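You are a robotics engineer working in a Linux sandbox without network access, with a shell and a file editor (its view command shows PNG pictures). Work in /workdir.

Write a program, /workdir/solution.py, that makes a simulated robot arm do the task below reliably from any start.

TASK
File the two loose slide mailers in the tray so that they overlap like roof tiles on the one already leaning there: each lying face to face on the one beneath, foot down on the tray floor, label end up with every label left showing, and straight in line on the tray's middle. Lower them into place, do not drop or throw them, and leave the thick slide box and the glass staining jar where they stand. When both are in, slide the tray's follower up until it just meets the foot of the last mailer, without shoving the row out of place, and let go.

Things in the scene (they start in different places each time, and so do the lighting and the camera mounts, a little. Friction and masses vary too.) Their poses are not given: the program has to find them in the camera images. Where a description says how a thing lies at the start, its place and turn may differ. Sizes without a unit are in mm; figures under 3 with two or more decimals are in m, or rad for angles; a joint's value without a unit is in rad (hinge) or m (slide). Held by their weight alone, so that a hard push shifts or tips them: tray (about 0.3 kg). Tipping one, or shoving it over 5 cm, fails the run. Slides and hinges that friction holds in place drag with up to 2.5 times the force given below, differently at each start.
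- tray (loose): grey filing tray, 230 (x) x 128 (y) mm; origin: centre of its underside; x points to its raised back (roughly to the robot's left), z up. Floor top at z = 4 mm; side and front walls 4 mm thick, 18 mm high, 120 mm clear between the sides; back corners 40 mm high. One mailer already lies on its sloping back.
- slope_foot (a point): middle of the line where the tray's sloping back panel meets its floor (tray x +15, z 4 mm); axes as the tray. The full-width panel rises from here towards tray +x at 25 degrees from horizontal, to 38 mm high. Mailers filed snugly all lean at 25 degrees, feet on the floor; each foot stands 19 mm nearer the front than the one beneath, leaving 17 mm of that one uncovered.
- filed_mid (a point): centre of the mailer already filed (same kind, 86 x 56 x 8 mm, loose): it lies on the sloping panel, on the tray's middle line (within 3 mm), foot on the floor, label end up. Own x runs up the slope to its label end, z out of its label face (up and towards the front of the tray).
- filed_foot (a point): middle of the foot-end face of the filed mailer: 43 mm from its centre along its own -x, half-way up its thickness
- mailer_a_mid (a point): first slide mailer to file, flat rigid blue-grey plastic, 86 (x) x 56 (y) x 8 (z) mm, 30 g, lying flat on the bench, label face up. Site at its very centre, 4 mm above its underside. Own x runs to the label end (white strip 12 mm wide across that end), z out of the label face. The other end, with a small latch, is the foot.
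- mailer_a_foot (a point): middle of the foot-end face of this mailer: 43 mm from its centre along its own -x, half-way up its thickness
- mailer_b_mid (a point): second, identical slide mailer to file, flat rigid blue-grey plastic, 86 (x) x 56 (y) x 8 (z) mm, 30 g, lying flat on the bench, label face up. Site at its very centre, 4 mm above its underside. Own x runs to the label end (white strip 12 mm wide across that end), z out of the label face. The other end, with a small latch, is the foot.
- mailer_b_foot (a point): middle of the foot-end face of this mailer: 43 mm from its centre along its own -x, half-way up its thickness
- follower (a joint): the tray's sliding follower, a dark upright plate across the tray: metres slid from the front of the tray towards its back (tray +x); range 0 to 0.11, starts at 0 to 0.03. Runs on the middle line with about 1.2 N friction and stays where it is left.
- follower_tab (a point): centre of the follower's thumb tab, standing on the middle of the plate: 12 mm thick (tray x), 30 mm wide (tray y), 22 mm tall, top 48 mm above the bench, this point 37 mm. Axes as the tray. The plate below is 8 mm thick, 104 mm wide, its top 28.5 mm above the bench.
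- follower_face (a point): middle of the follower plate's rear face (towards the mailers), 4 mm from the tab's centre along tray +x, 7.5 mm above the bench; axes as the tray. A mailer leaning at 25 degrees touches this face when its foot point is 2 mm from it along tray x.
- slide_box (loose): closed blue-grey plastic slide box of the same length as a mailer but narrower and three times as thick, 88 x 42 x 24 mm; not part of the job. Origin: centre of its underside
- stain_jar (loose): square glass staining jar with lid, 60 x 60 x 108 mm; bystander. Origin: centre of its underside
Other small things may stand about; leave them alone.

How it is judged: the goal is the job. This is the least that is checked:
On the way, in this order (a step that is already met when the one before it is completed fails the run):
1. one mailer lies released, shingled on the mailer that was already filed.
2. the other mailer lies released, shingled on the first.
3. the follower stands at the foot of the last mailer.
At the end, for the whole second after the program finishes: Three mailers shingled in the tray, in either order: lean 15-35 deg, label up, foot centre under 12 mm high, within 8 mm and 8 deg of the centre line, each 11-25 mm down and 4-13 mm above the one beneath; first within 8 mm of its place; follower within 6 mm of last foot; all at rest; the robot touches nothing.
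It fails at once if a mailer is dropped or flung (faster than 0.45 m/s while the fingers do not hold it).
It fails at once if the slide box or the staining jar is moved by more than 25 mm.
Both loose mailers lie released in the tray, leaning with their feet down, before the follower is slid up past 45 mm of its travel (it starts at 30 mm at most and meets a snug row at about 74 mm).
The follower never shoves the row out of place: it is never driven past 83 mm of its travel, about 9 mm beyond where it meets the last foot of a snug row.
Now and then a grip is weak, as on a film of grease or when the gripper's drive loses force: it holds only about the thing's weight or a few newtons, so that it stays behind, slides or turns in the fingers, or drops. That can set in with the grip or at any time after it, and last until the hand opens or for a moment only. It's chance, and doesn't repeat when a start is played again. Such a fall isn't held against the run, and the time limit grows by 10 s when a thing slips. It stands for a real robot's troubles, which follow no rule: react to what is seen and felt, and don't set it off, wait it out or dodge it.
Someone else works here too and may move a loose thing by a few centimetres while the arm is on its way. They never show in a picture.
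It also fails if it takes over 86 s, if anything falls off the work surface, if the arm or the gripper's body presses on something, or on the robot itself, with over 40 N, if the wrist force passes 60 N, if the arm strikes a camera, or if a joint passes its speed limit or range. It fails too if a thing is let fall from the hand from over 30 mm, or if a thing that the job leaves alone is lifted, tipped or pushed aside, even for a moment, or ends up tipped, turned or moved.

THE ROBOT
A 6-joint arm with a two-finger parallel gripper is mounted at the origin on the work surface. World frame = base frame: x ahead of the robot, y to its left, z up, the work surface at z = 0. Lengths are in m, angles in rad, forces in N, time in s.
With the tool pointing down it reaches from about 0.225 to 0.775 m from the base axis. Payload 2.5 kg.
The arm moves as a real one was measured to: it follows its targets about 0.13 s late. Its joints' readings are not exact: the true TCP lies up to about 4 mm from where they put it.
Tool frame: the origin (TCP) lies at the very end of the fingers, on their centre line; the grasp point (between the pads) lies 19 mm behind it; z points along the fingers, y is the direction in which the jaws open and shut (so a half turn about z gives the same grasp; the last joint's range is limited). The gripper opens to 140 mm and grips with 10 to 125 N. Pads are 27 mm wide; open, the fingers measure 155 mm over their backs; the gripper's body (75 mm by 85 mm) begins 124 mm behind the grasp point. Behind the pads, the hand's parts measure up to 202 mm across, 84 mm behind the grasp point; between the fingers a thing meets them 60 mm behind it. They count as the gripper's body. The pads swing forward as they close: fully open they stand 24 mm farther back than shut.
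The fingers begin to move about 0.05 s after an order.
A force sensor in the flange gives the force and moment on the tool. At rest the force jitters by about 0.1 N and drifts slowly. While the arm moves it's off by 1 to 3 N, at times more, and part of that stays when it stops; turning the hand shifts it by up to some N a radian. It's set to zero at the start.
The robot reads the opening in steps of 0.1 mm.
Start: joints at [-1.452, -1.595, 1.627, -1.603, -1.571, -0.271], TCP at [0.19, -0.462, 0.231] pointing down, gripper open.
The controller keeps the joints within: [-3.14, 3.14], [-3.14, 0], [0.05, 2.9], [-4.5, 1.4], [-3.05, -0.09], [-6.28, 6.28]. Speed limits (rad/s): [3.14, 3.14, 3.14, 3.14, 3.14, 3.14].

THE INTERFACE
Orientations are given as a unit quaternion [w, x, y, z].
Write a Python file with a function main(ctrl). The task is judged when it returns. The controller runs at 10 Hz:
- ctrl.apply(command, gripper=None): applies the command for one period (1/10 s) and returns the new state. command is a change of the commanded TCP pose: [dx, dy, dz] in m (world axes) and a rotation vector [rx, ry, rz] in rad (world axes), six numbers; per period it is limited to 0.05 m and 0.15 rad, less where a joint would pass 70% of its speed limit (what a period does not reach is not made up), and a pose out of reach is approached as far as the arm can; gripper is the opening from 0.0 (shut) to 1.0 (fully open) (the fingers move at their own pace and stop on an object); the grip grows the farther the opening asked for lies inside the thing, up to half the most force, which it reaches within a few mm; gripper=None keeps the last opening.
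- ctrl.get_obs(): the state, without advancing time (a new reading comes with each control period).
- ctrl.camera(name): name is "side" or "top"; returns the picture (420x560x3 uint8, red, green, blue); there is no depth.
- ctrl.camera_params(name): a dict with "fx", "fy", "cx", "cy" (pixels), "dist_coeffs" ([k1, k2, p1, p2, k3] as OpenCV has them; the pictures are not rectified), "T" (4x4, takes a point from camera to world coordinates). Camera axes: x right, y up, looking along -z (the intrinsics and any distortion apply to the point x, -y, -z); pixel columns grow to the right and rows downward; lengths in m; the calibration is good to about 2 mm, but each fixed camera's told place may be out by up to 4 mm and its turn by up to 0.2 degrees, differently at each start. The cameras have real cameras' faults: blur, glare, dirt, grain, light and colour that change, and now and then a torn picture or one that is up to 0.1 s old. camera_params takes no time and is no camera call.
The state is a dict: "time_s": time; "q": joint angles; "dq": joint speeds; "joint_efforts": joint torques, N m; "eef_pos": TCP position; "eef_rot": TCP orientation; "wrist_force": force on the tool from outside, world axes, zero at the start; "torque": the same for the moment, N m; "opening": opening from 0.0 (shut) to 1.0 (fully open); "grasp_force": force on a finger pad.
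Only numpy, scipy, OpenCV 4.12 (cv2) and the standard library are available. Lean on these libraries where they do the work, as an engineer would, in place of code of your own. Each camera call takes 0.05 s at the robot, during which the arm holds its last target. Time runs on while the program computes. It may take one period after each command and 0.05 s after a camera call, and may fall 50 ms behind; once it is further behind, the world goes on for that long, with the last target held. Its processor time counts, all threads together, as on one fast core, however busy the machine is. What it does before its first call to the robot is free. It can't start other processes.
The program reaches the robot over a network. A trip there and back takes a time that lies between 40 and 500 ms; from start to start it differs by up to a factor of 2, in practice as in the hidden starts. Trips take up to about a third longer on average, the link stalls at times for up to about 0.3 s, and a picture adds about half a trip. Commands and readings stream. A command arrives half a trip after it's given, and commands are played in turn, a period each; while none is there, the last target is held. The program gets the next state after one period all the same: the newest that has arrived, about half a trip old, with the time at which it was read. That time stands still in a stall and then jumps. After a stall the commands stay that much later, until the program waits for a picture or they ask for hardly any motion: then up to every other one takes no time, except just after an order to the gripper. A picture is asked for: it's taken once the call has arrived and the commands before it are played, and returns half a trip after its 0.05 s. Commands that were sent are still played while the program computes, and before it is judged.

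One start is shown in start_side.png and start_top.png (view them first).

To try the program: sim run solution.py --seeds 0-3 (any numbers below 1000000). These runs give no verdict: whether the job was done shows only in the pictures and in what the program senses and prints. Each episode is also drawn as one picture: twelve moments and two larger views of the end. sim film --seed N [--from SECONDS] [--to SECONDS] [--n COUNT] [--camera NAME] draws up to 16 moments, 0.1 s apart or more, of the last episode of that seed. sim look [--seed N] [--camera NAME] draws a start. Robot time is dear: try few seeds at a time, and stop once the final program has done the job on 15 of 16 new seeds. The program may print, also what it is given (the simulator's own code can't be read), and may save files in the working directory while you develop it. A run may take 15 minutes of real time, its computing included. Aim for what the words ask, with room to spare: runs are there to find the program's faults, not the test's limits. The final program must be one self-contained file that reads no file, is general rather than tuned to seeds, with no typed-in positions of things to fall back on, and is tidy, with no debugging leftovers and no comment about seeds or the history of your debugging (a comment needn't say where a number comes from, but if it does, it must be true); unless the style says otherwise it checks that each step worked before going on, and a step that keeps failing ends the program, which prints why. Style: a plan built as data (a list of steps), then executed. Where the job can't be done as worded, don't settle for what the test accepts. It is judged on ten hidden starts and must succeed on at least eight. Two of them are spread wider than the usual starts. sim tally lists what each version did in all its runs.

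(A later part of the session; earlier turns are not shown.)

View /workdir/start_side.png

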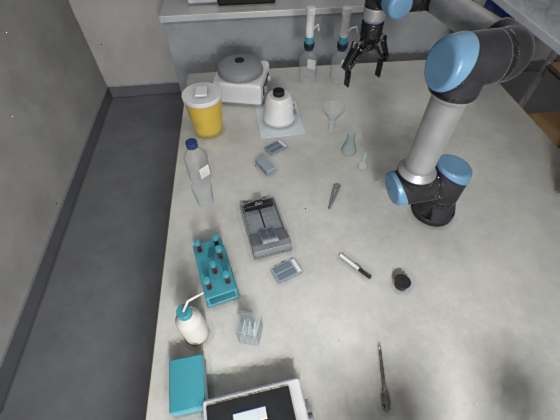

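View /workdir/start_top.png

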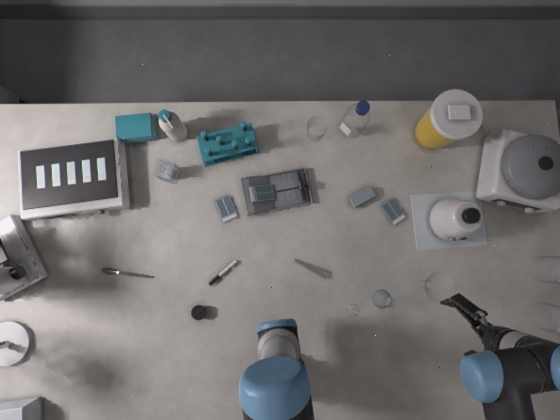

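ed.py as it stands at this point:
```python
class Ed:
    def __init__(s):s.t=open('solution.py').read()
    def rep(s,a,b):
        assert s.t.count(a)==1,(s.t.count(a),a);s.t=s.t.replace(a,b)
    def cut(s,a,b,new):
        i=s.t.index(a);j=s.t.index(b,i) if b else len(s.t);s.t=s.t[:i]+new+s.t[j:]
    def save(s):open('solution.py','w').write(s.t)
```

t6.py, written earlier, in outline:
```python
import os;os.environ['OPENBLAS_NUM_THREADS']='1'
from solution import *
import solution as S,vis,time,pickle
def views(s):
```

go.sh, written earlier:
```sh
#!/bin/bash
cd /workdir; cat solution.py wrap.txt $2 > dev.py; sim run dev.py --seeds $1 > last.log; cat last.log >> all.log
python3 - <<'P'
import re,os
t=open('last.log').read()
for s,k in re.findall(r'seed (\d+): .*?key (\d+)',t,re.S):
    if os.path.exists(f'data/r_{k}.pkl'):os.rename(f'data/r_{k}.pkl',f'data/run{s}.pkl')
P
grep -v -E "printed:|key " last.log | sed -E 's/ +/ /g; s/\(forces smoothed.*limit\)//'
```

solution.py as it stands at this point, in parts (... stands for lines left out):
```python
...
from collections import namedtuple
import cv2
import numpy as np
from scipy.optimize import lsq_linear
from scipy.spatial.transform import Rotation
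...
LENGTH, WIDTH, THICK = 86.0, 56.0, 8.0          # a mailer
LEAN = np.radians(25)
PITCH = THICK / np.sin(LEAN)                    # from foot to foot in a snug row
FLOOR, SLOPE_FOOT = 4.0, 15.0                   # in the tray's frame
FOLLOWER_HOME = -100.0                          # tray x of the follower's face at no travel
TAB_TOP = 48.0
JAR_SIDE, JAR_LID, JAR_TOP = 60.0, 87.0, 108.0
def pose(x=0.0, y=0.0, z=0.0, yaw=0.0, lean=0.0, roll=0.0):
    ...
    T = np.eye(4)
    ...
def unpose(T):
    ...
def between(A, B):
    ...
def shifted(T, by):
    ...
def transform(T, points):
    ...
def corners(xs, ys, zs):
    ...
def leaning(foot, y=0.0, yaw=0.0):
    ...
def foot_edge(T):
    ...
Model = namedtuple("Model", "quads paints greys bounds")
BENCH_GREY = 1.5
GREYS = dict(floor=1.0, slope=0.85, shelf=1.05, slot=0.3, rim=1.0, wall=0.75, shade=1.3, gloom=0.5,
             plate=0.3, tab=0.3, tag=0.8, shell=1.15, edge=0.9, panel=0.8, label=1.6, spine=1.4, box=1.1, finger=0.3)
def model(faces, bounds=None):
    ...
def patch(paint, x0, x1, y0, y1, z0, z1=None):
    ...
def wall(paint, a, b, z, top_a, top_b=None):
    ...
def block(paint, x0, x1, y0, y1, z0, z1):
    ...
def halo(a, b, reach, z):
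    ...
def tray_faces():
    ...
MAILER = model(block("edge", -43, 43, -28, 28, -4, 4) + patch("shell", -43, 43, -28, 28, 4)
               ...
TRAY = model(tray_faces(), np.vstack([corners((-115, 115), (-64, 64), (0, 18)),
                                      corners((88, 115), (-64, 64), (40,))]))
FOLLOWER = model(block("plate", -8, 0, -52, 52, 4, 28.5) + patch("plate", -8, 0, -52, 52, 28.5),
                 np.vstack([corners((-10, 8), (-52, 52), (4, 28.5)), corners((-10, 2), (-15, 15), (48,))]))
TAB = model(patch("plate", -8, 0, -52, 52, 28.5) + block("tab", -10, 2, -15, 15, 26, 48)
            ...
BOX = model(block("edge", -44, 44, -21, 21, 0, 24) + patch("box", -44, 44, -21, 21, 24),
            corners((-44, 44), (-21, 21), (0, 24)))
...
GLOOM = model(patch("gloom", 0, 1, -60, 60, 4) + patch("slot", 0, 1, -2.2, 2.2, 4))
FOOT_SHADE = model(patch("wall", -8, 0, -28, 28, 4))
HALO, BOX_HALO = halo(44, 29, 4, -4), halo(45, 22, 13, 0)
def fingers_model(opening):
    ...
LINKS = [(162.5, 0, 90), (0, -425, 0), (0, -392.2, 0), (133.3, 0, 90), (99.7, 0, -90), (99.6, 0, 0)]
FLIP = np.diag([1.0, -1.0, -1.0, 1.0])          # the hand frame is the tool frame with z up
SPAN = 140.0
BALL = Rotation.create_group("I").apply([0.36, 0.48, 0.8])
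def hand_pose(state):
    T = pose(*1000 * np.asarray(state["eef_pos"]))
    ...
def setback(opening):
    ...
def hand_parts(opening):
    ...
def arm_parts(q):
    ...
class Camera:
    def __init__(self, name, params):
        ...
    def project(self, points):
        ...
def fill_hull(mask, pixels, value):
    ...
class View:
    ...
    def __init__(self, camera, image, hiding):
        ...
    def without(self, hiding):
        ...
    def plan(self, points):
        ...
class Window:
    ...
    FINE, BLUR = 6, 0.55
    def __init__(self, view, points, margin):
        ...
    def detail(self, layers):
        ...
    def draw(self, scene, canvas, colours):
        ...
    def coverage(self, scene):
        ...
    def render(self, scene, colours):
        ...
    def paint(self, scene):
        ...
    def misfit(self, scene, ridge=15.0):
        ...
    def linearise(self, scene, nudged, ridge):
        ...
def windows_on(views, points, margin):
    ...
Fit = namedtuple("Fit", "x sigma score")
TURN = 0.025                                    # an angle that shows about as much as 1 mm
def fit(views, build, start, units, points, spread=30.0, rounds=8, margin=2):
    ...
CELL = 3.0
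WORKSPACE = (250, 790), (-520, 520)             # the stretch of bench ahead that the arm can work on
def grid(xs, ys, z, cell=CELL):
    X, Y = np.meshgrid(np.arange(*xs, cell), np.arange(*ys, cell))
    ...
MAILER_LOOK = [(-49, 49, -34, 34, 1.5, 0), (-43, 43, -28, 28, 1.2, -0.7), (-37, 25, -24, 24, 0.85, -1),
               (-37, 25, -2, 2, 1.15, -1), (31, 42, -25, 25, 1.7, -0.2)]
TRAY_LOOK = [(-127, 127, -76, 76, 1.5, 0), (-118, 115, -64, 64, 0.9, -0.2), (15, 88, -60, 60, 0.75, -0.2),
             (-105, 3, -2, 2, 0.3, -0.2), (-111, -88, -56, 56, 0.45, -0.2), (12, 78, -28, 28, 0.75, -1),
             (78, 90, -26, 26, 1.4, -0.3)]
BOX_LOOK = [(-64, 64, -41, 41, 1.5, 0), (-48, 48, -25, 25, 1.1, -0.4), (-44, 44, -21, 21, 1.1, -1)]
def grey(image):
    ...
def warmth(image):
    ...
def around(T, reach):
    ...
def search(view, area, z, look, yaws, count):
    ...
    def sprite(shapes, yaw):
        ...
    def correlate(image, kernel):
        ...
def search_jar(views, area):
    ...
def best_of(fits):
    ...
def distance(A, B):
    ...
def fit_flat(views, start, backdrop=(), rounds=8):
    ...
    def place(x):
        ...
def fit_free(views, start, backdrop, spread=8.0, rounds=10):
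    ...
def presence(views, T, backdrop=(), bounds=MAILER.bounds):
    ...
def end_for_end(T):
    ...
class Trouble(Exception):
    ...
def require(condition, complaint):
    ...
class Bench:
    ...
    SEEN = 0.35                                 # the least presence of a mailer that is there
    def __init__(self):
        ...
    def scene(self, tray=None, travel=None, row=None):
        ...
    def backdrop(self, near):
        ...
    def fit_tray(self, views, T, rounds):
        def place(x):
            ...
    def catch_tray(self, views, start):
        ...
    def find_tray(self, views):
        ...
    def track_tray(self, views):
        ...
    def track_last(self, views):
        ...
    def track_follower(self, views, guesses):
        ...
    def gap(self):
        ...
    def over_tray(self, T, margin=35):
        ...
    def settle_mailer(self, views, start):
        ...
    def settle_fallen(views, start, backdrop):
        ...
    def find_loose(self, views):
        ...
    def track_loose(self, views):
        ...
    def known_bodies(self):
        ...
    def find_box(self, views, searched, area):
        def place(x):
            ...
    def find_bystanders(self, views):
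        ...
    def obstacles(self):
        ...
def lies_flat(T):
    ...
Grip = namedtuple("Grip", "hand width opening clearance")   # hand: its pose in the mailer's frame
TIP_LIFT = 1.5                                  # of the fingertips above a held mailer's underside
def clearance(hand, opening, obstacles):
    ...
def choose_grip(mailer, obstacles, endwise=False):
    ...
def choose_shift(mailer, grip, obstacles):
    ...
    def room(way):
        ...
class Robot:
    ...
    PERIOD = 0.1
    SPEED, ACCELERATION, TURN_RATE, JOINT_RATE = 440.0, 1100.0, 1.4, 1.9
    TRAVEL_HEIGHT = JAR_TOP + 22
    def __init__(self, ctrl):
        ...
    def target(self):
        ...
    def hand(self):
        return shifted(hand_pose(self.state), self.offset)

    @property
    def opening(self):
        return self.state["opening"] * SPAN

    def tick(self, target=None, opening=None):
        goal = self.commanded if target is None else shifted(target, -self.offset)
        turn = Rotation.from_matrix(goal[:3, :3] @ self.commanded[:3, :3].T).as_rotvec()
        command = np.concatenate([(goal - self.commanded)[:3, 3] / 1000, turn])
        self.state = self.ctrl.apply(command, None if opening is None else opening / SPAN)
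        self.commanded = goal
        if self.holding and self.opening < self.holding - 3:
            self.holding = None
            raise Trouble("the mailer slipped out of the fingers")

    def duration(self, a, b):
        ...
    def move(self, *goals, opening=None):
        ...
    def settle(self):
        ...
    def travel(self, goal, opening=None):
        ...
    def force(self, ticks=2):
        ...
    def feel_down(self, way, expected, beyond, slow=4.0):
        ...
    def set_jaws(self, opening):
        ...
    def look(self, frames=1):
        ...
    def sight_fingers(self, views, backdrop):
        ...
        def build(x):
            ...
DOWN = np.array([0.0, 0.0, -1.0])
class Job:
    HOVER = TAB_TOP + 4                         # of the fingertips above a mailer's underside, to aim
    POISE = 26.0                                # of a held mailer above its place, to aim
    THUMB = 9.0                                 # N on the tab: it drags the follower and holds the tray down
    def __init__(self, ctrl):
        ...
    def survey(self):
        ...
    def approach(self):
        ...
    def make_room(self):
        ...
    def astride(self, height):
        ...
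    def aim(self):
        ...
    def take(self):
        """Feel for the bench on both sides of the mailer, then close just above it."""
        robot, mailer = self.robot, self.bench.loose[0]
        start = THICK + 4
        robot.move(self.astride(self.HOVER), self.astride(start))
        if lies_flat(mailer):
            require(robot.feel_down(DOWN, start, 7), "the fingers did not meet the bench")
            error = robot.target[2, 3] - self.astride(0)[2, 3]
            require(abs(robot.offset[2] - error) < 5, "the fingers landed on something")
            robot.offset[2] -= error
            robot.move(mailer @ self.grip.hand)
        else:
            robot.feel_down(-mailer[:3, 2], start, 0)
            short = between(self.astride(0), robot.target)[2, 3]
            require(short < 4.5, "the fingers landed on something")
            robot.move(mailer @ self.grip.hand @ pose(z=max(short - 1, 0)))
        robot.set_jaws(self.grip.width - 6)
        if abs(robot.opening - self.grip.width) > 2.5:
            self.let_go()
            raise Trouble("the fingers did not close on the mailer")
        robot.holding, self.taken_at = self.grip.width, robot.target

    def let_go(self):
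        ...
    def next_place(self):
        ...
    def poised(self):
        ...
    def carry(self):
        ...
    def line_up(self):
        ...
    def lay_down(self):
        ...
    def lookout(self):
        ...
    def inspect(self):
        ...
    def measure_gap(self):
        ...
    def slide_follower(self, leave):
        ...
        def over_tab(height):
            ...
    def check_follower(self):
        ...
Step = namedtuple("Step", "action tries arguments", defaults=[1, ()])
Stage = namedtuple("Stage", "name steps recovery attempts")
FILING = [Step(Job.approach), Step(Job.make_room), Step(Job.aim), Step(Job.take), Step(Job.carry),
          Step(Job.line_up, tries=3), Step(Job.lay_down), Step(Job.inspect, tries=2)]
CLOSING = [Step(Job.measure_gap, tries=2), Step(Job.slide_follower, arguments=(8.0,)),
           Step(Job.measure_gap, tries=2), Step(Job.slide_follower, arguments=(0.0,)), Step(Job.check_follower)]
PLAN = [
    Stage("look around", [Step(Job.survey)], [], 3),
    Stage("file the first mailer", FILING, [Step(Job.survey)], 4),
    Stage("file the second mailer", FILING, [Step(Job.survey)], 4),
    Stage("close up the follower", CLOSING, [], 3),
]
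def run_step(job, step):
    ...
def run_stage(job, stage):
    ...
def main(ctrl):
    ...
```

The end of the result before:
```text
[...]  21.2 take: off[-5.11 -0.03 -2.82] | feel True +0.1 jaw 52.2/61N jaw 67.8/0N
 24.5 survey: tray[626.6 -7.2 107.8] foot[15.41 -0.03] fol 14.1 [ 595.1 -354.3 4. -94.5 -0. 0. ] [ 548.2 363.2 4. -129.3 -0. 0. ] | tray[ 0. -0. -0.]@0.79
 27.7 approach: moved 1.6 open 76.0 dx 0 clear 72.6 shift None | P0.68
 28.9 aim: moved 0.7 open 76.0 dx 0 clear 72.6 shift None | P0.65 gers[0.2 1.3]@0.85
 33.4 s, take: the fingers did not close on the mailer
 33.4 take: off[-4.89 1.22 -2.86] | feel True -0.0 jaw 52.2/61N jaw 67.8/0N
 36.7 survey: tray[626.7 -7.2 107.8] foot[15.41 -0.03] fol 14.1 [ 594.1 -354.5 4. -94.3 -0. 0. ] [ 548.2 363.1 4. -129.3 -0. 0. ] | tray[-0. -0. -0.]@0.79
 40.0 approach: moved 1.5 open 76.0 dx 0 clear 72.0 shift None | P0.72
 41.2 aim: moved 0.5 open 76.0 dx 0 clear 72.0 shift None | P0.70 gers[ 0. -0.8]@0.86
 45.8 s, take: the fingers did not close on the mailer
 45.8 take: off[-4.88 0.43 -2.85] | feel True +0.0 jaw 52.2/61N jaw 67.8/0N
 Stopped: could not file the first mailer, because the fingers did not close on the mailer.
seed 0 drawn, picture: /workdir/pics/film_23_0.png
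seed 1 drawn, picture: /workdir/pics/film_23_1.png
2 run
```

```bash
cd /workdir; python3 - <<'E'
from ed import *
e=Ed()
e.rep('''    def tick(self''','''    @property
    def gripped(self):
        """The gap between the fingertips, which give under load."""
        return self.opening + self.state["grasp_force"] / 16

    def tick(self''')
e.rep('self.opening < self.holding - 3','self.gripped < self.holding - 2.8')
e.rep('self.grip.width - 6','self.grip.width - 4');e.rep('abs(robot.opening - self.grip.width) > 2.5','abs(robot.gripped - self.grip.width) > 2.5')
e.save()
E
cat > t9.py <<'E'
from t6 import *
def show(v,scene,pts,size=44,z=9,m=5):
    w=Window(v,pts,m);raw=v.image[w.origin[1]:w.origin[1]+w.h,w.origin[0]:w.origin[0]+w.w];C=w.coverage(scene);A=C[w.inside];g=np.linalg.solve(A.T@A+.05*np.eye(A.shape[1]),A.T@raw[w.inside]+.05*100)
    o=[]
    for im in(raw,(C@g)*(.5+.5*w.mask[...,None])):
        c=np.zeros((size,size,3));c[:w.h,:w.w]=im[:size,:size];o.append(cv2.resize(np.clip(c*130/raw.mean(),0,255).astype('u1')[...,::-1],None,fx=z,fy=z,interpolation=cv2.INTER_NEAREST))
    return o
if __name__=='__main__':
  ims=[]
  for s in (4,16,2):
    V=views(s);b=Bench();b.find_tray(V);P=transform(b.tray@b.row[0],MAILER.bounds)
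    for v in V:
        ims+=show(v,b.scene(),P);w=Window(v,P,3);print(s,np.array([w.misfit(b.scene(row=[pose(d)@b.row[0]])) for d in range(-10,11,2)]).round(0))
  cv2.imwrite('z1.png',vis.tile(ims,4))
E
python3 t9.py; ./go.sh 0-1
```

View /workdir/z1.png

```text
4 [57689. 57559. 53636. 44008. 32552. 26852. 31968. 42222. 51481. 57403. 58238.]
4 [58916. 54554. 46884. 39085. 32449. 28982. 27748. 32788. 41385. 52369. 60453.]
16 [96964. 91002. 79279. 60439. 46283. 40441. 51675. 69056. 80763. 86308. 86191.]
16 [ 89619.  69582.  55554.  43297.  36597.  35057.  51177.  75259.  94680. 103497. 104967.]
2 [57250. 53311. 44019. 34488. 24480. 17997. 20568. 29711. 40481. 48551. 51966.]
2 [79252. 66301. 48407. 31269. 20068. 15861. 21020. 35026. 54226. 71144. 80989.]
seed 0: ran (56.0 s, 2.15 s of it while the program computed)
 peaks : {'wrist_N': 9.34, 'joint_speed': 0.42}
 0.4 survey: tray[ 528.9 -105.9 70.9] foot[13.95 1.09] fol 20.0 [ 534.9 -408.7 4. -101.4 -0. 0. ] [ 618.5 -266.4 4. -134.5 -0. 0. ] | ower[20.]@0.86 tray[-0.7 -0.1 -0.2]@0.70
 4.2 approach: moved 0.4 open 76.0 dx 0 clear 91.7 shift None | P0.78
 5.4 aim: moved 0.4 open 76.0 dx 0 clear 91.7 shift None | P0.78 gers[-2.3 0.7]@0.86
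 9.1 take: off[-2.33 0.74 -2.78] | feel True -2.8 jaw 53.5/41N
 13.7 carry: |
 13.9 line_up: off[-0.49 6.4 -2.78] | tray[-0.6 0.7 0.2]@0.70 free[ 4.7 -0.4 -0.7 0.9 0.2 -0.7]@0.82 free[ 2.7 0.5 2.3 0.2 0. -0. ]@0.82 P0.69
 17.4 lay_down: | feel True -2.3 jaw 67.9/0N
 17.6 inspect: feet [13.95 -7.81] y [1.55 0.92] yaw -0.1 fol 20.0 gap 68.8 | tray[ 0.3 -0.5 -0. ]@0.68 free[-2.9 0.8 0.7 -0.1 -1. -0.8]@0.86 P0.75 last[-7.8 1. -0.1]@0.84
 21.4 approach: moved 0.5 open 76.0 dx 0 clear 25.6 shift None | P0.81
 22.6 aim: moved 0.1 open 76.0 dx 0 clear 25.6 shift None | P0.83 gers[-1.3 -6.2]@0.87
 27.2 take: off[-1.81 0.16 -2.72] | feel True +0.1 jaw 53.5/41N
 31.6 carry: |
 31.9 line_up: off[-1.2 4.23 -2.72] | tray[ 0.3 0.9 -0.2]@0.71 free[ 3.9 0.7 -0.7 0.9 -0.2 0.1]@0.81 free[0.7 0.1 0.9 0.5 0. 0. ]@0.80 P0.68
 35.9 lay_down: | feel True -0.6 jaw 67.9/0N
 36.1 inspect: feet [ 13.95 -7.81 -27.59] y [1.55 0.92 0.89] yaw -0.9 fol 20.0 gap 48.6 | tray[-0.1 -0.6 0.3]@0.71 free[-0.8 0.8 -0.4 -1.4 -2.2 0.3]@0.79 P0.64 last[-27.6 1.5 -0.9]@0.80
 37.1 measure_gap: feet [ 13.95 -7.81 -27.79] y [1.55 0.92 0.88] yaw -0.8 fol 20.5 gap 47.9 | tray[ 0.3 0. -0. ]@0.71 ower[20.5]@0.82 P0.67
 44.4 slide_follower: | tray[-0.5 -0.1 0. ]@0.69 feel True +0.4
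 46.4 measure_gap: feet [ 13.95 -7.81 -28.15] y [1.55 0.92 0.74] yaw -0.6 fol 59.9 gap 8.3 | tray[-0. 0.3 -0.3]@0.61 ower[59.9]@0.77 P0.56
 52.5 slide_follower: | tray[-0.3 -0.2 0.1]@0.71 feel True +0.4
 54.5 check_follower: feet [ 13.95 -7.81 -28.78] y [1.55 0.92 0.97] yaw -1.0 fol 66.8 gap 0.6 | tray[ 0.7 -0.3 0.2]@0.66 ower[66.8]@0.71 P0.56
 Done: three mailers are shingled, and the follower is 0.6 mm from the last foot.
seed 1: ran (84.53 s, 7.12 s of it while the program computed)
 peaks : {'wrist_N': 16.37, 'joint_speed': 0.61}
 0.4 survey: tray[626.7 -7.2 107.8] foot[15.41 -0.03] fol 14.1 [ 596.6 -353.9 4. -95.4 -0. 0. ] [ 548.2 363.2 4. -129.3 -0. 0. ] | ower[14.1]@0.85 tray[0.1 0.4 0.1]@0.79
 4.5 approach: moved 1.6 open 76.0 dx 0 clear 73.5 shift None | P0.66
 5.7 aim: moved 0.2 open 76.0 dx 0 clear 73.5 shift None | P0.68 gers[-5. 3.9]@0.84
 9.4 take: off[-4.97 3.9 -2.84] | feel True -2.8 jaw 53.5/41N
 13.7 carry: |
 13.9 line_up: off[-5.06 3.24 -2.84] | tray[ 0. -0.5 0.4]@0.76 free[-0.3 0.8 0. -1.6 0.5 1.2]@0.83 free[-0.3 -0.5 0.1 -0.6 0. 0. ]@0.83 P0.75
 17.9 lay_down: | feel True -0.6 jaw 67.9/0N
 18.2 inspect: feet [15.41 -3.8 ] y [-0.24 -0.67] yaw 0.2 fol 14.1 gap 78.6 | tray[ 0.1 0.7 -0.3]@0.76 free[-0.4 -0.7 0.1 0.1 -0.2 0.3]@0.87 P0.63 last[-3.8 -0.8 0.2]@0.87
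 21.3 approach: moved 0.6 open 76.0 dx 0 clear 80.6 shift None | P0.57
 22.5 aim: moved 0.6 open 76.0 dx 0 clear 80.6 shift None | P0.55 gers[ 1. -5.9]@0.78
 26.9 take: off[-4.11 -2.62 -2.56] | feel True +0.3 jaw 53.5/41N
 30.6 carry: |
 30.9 line_up: off[-4.82 2.31 -2.56] | tray[-0.1 -0.6 0.3]@0.76 free[ 4.5 -0.8 -1.9 -0.9 5.8 0.2]@0.71 P0.45
 37.1 lay_down: | feel True -0.2 jaw 67.9/0N
 37.3 s, inspect: the mailer does not lie snugly on the one beneath
 37.6 s, inspect: the mailer does not lie snugly on the one beneath
 37.6 inspect: feet [15.41 -3.8 ] y [-0.24 -0.67] yaw 0.2 fol 14.1 gap 78.6 | tray[ 0.1 0.4 -0.3]@0.78 free[ 4.4 -0.5 -0.1 0.2 0.4 0.7]@0.81 P0.61 tray[-0. 0. -0.]@0.78 free[ 4.4 -0.6 -0.2 0.3 0.4 0.6]@0.81 P0.61
 44.5 survey: tray[626.5 -6.9 107.9] foot[15.41 -0.03] fol 14.1 [620.8 5.6 36.3 105.3 9.7 4.6] | tray[ 0.3 -0. 0. ]@0.69
 49.3 approach: moved 0.1 open 76.0 dx 0 clear 19.1 shift None | P0.39
 50.7 aim: moved 0.3 open 76.0 dx 0 clear 19.1 shift None | P0.48 gers[ 1.7 -3.3]@0.73
 55.0 s, take: the fingers did not close on the mailer
 55.0 take: off[-3.15 -0.98 -2.56] | feel False -0.2 jaw 52.1/2N jaw 67.8/0N
 58.6 survey: tray[626.5 -6.9 107.8] foot[15.41 -0.03] fol 14.1 [617.5 5. 34.5 105.3 12.6 4.5] | tray[-0. -0. -0.]@0.69
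 63.4 approach: moved 0.1 open 76.0 dx 0 clear 15.8 shift None | P0.42
 64.6 aim: moved 0.2 open 76.0 dx 0 clear 15.8 shift None | P0.53 gers[0. 0.6]@0.79
 68.9 s, take: the fingers did not close on the mailer
 68.9 take: off[-3.12 -0.37 -2.56] | feel False -0.3 jaw 52.2/1N jaw 67.8/0N
 72.6 survey: tray[626.6 -6.9 107.8] foot[15.41 -0.03] fol 14.1 [611.6 2.1 58.3 104.9 -24.4 -1.9] | tray[-0.1 -0.1 -0. ]@0.69
 77.5 approach: moved 0.2 open 76.0 dx 0 clear 30.1 shift None | P0.35
 78.9 aim: moved 0.5 open 76.0 dx 0 clear 30.1 shift None | P0.36 gers[0.6 1.3]@0.64
 83.2 s, take: the fingers did not close on the mailer
 83.2 take: off[-2.47 0.9 -2.56] | feel False -1.1 jaw 52.0/0N jaw 67.8/0N
 Stopped: could not file the second mailer, because the fingers did not close on the mailer.
seed 0 drawn, picture: /workdir/pics/film_25_0.png
seed 1 drawn, picture: /workdir/pics/film_25_1.png
2 run
```

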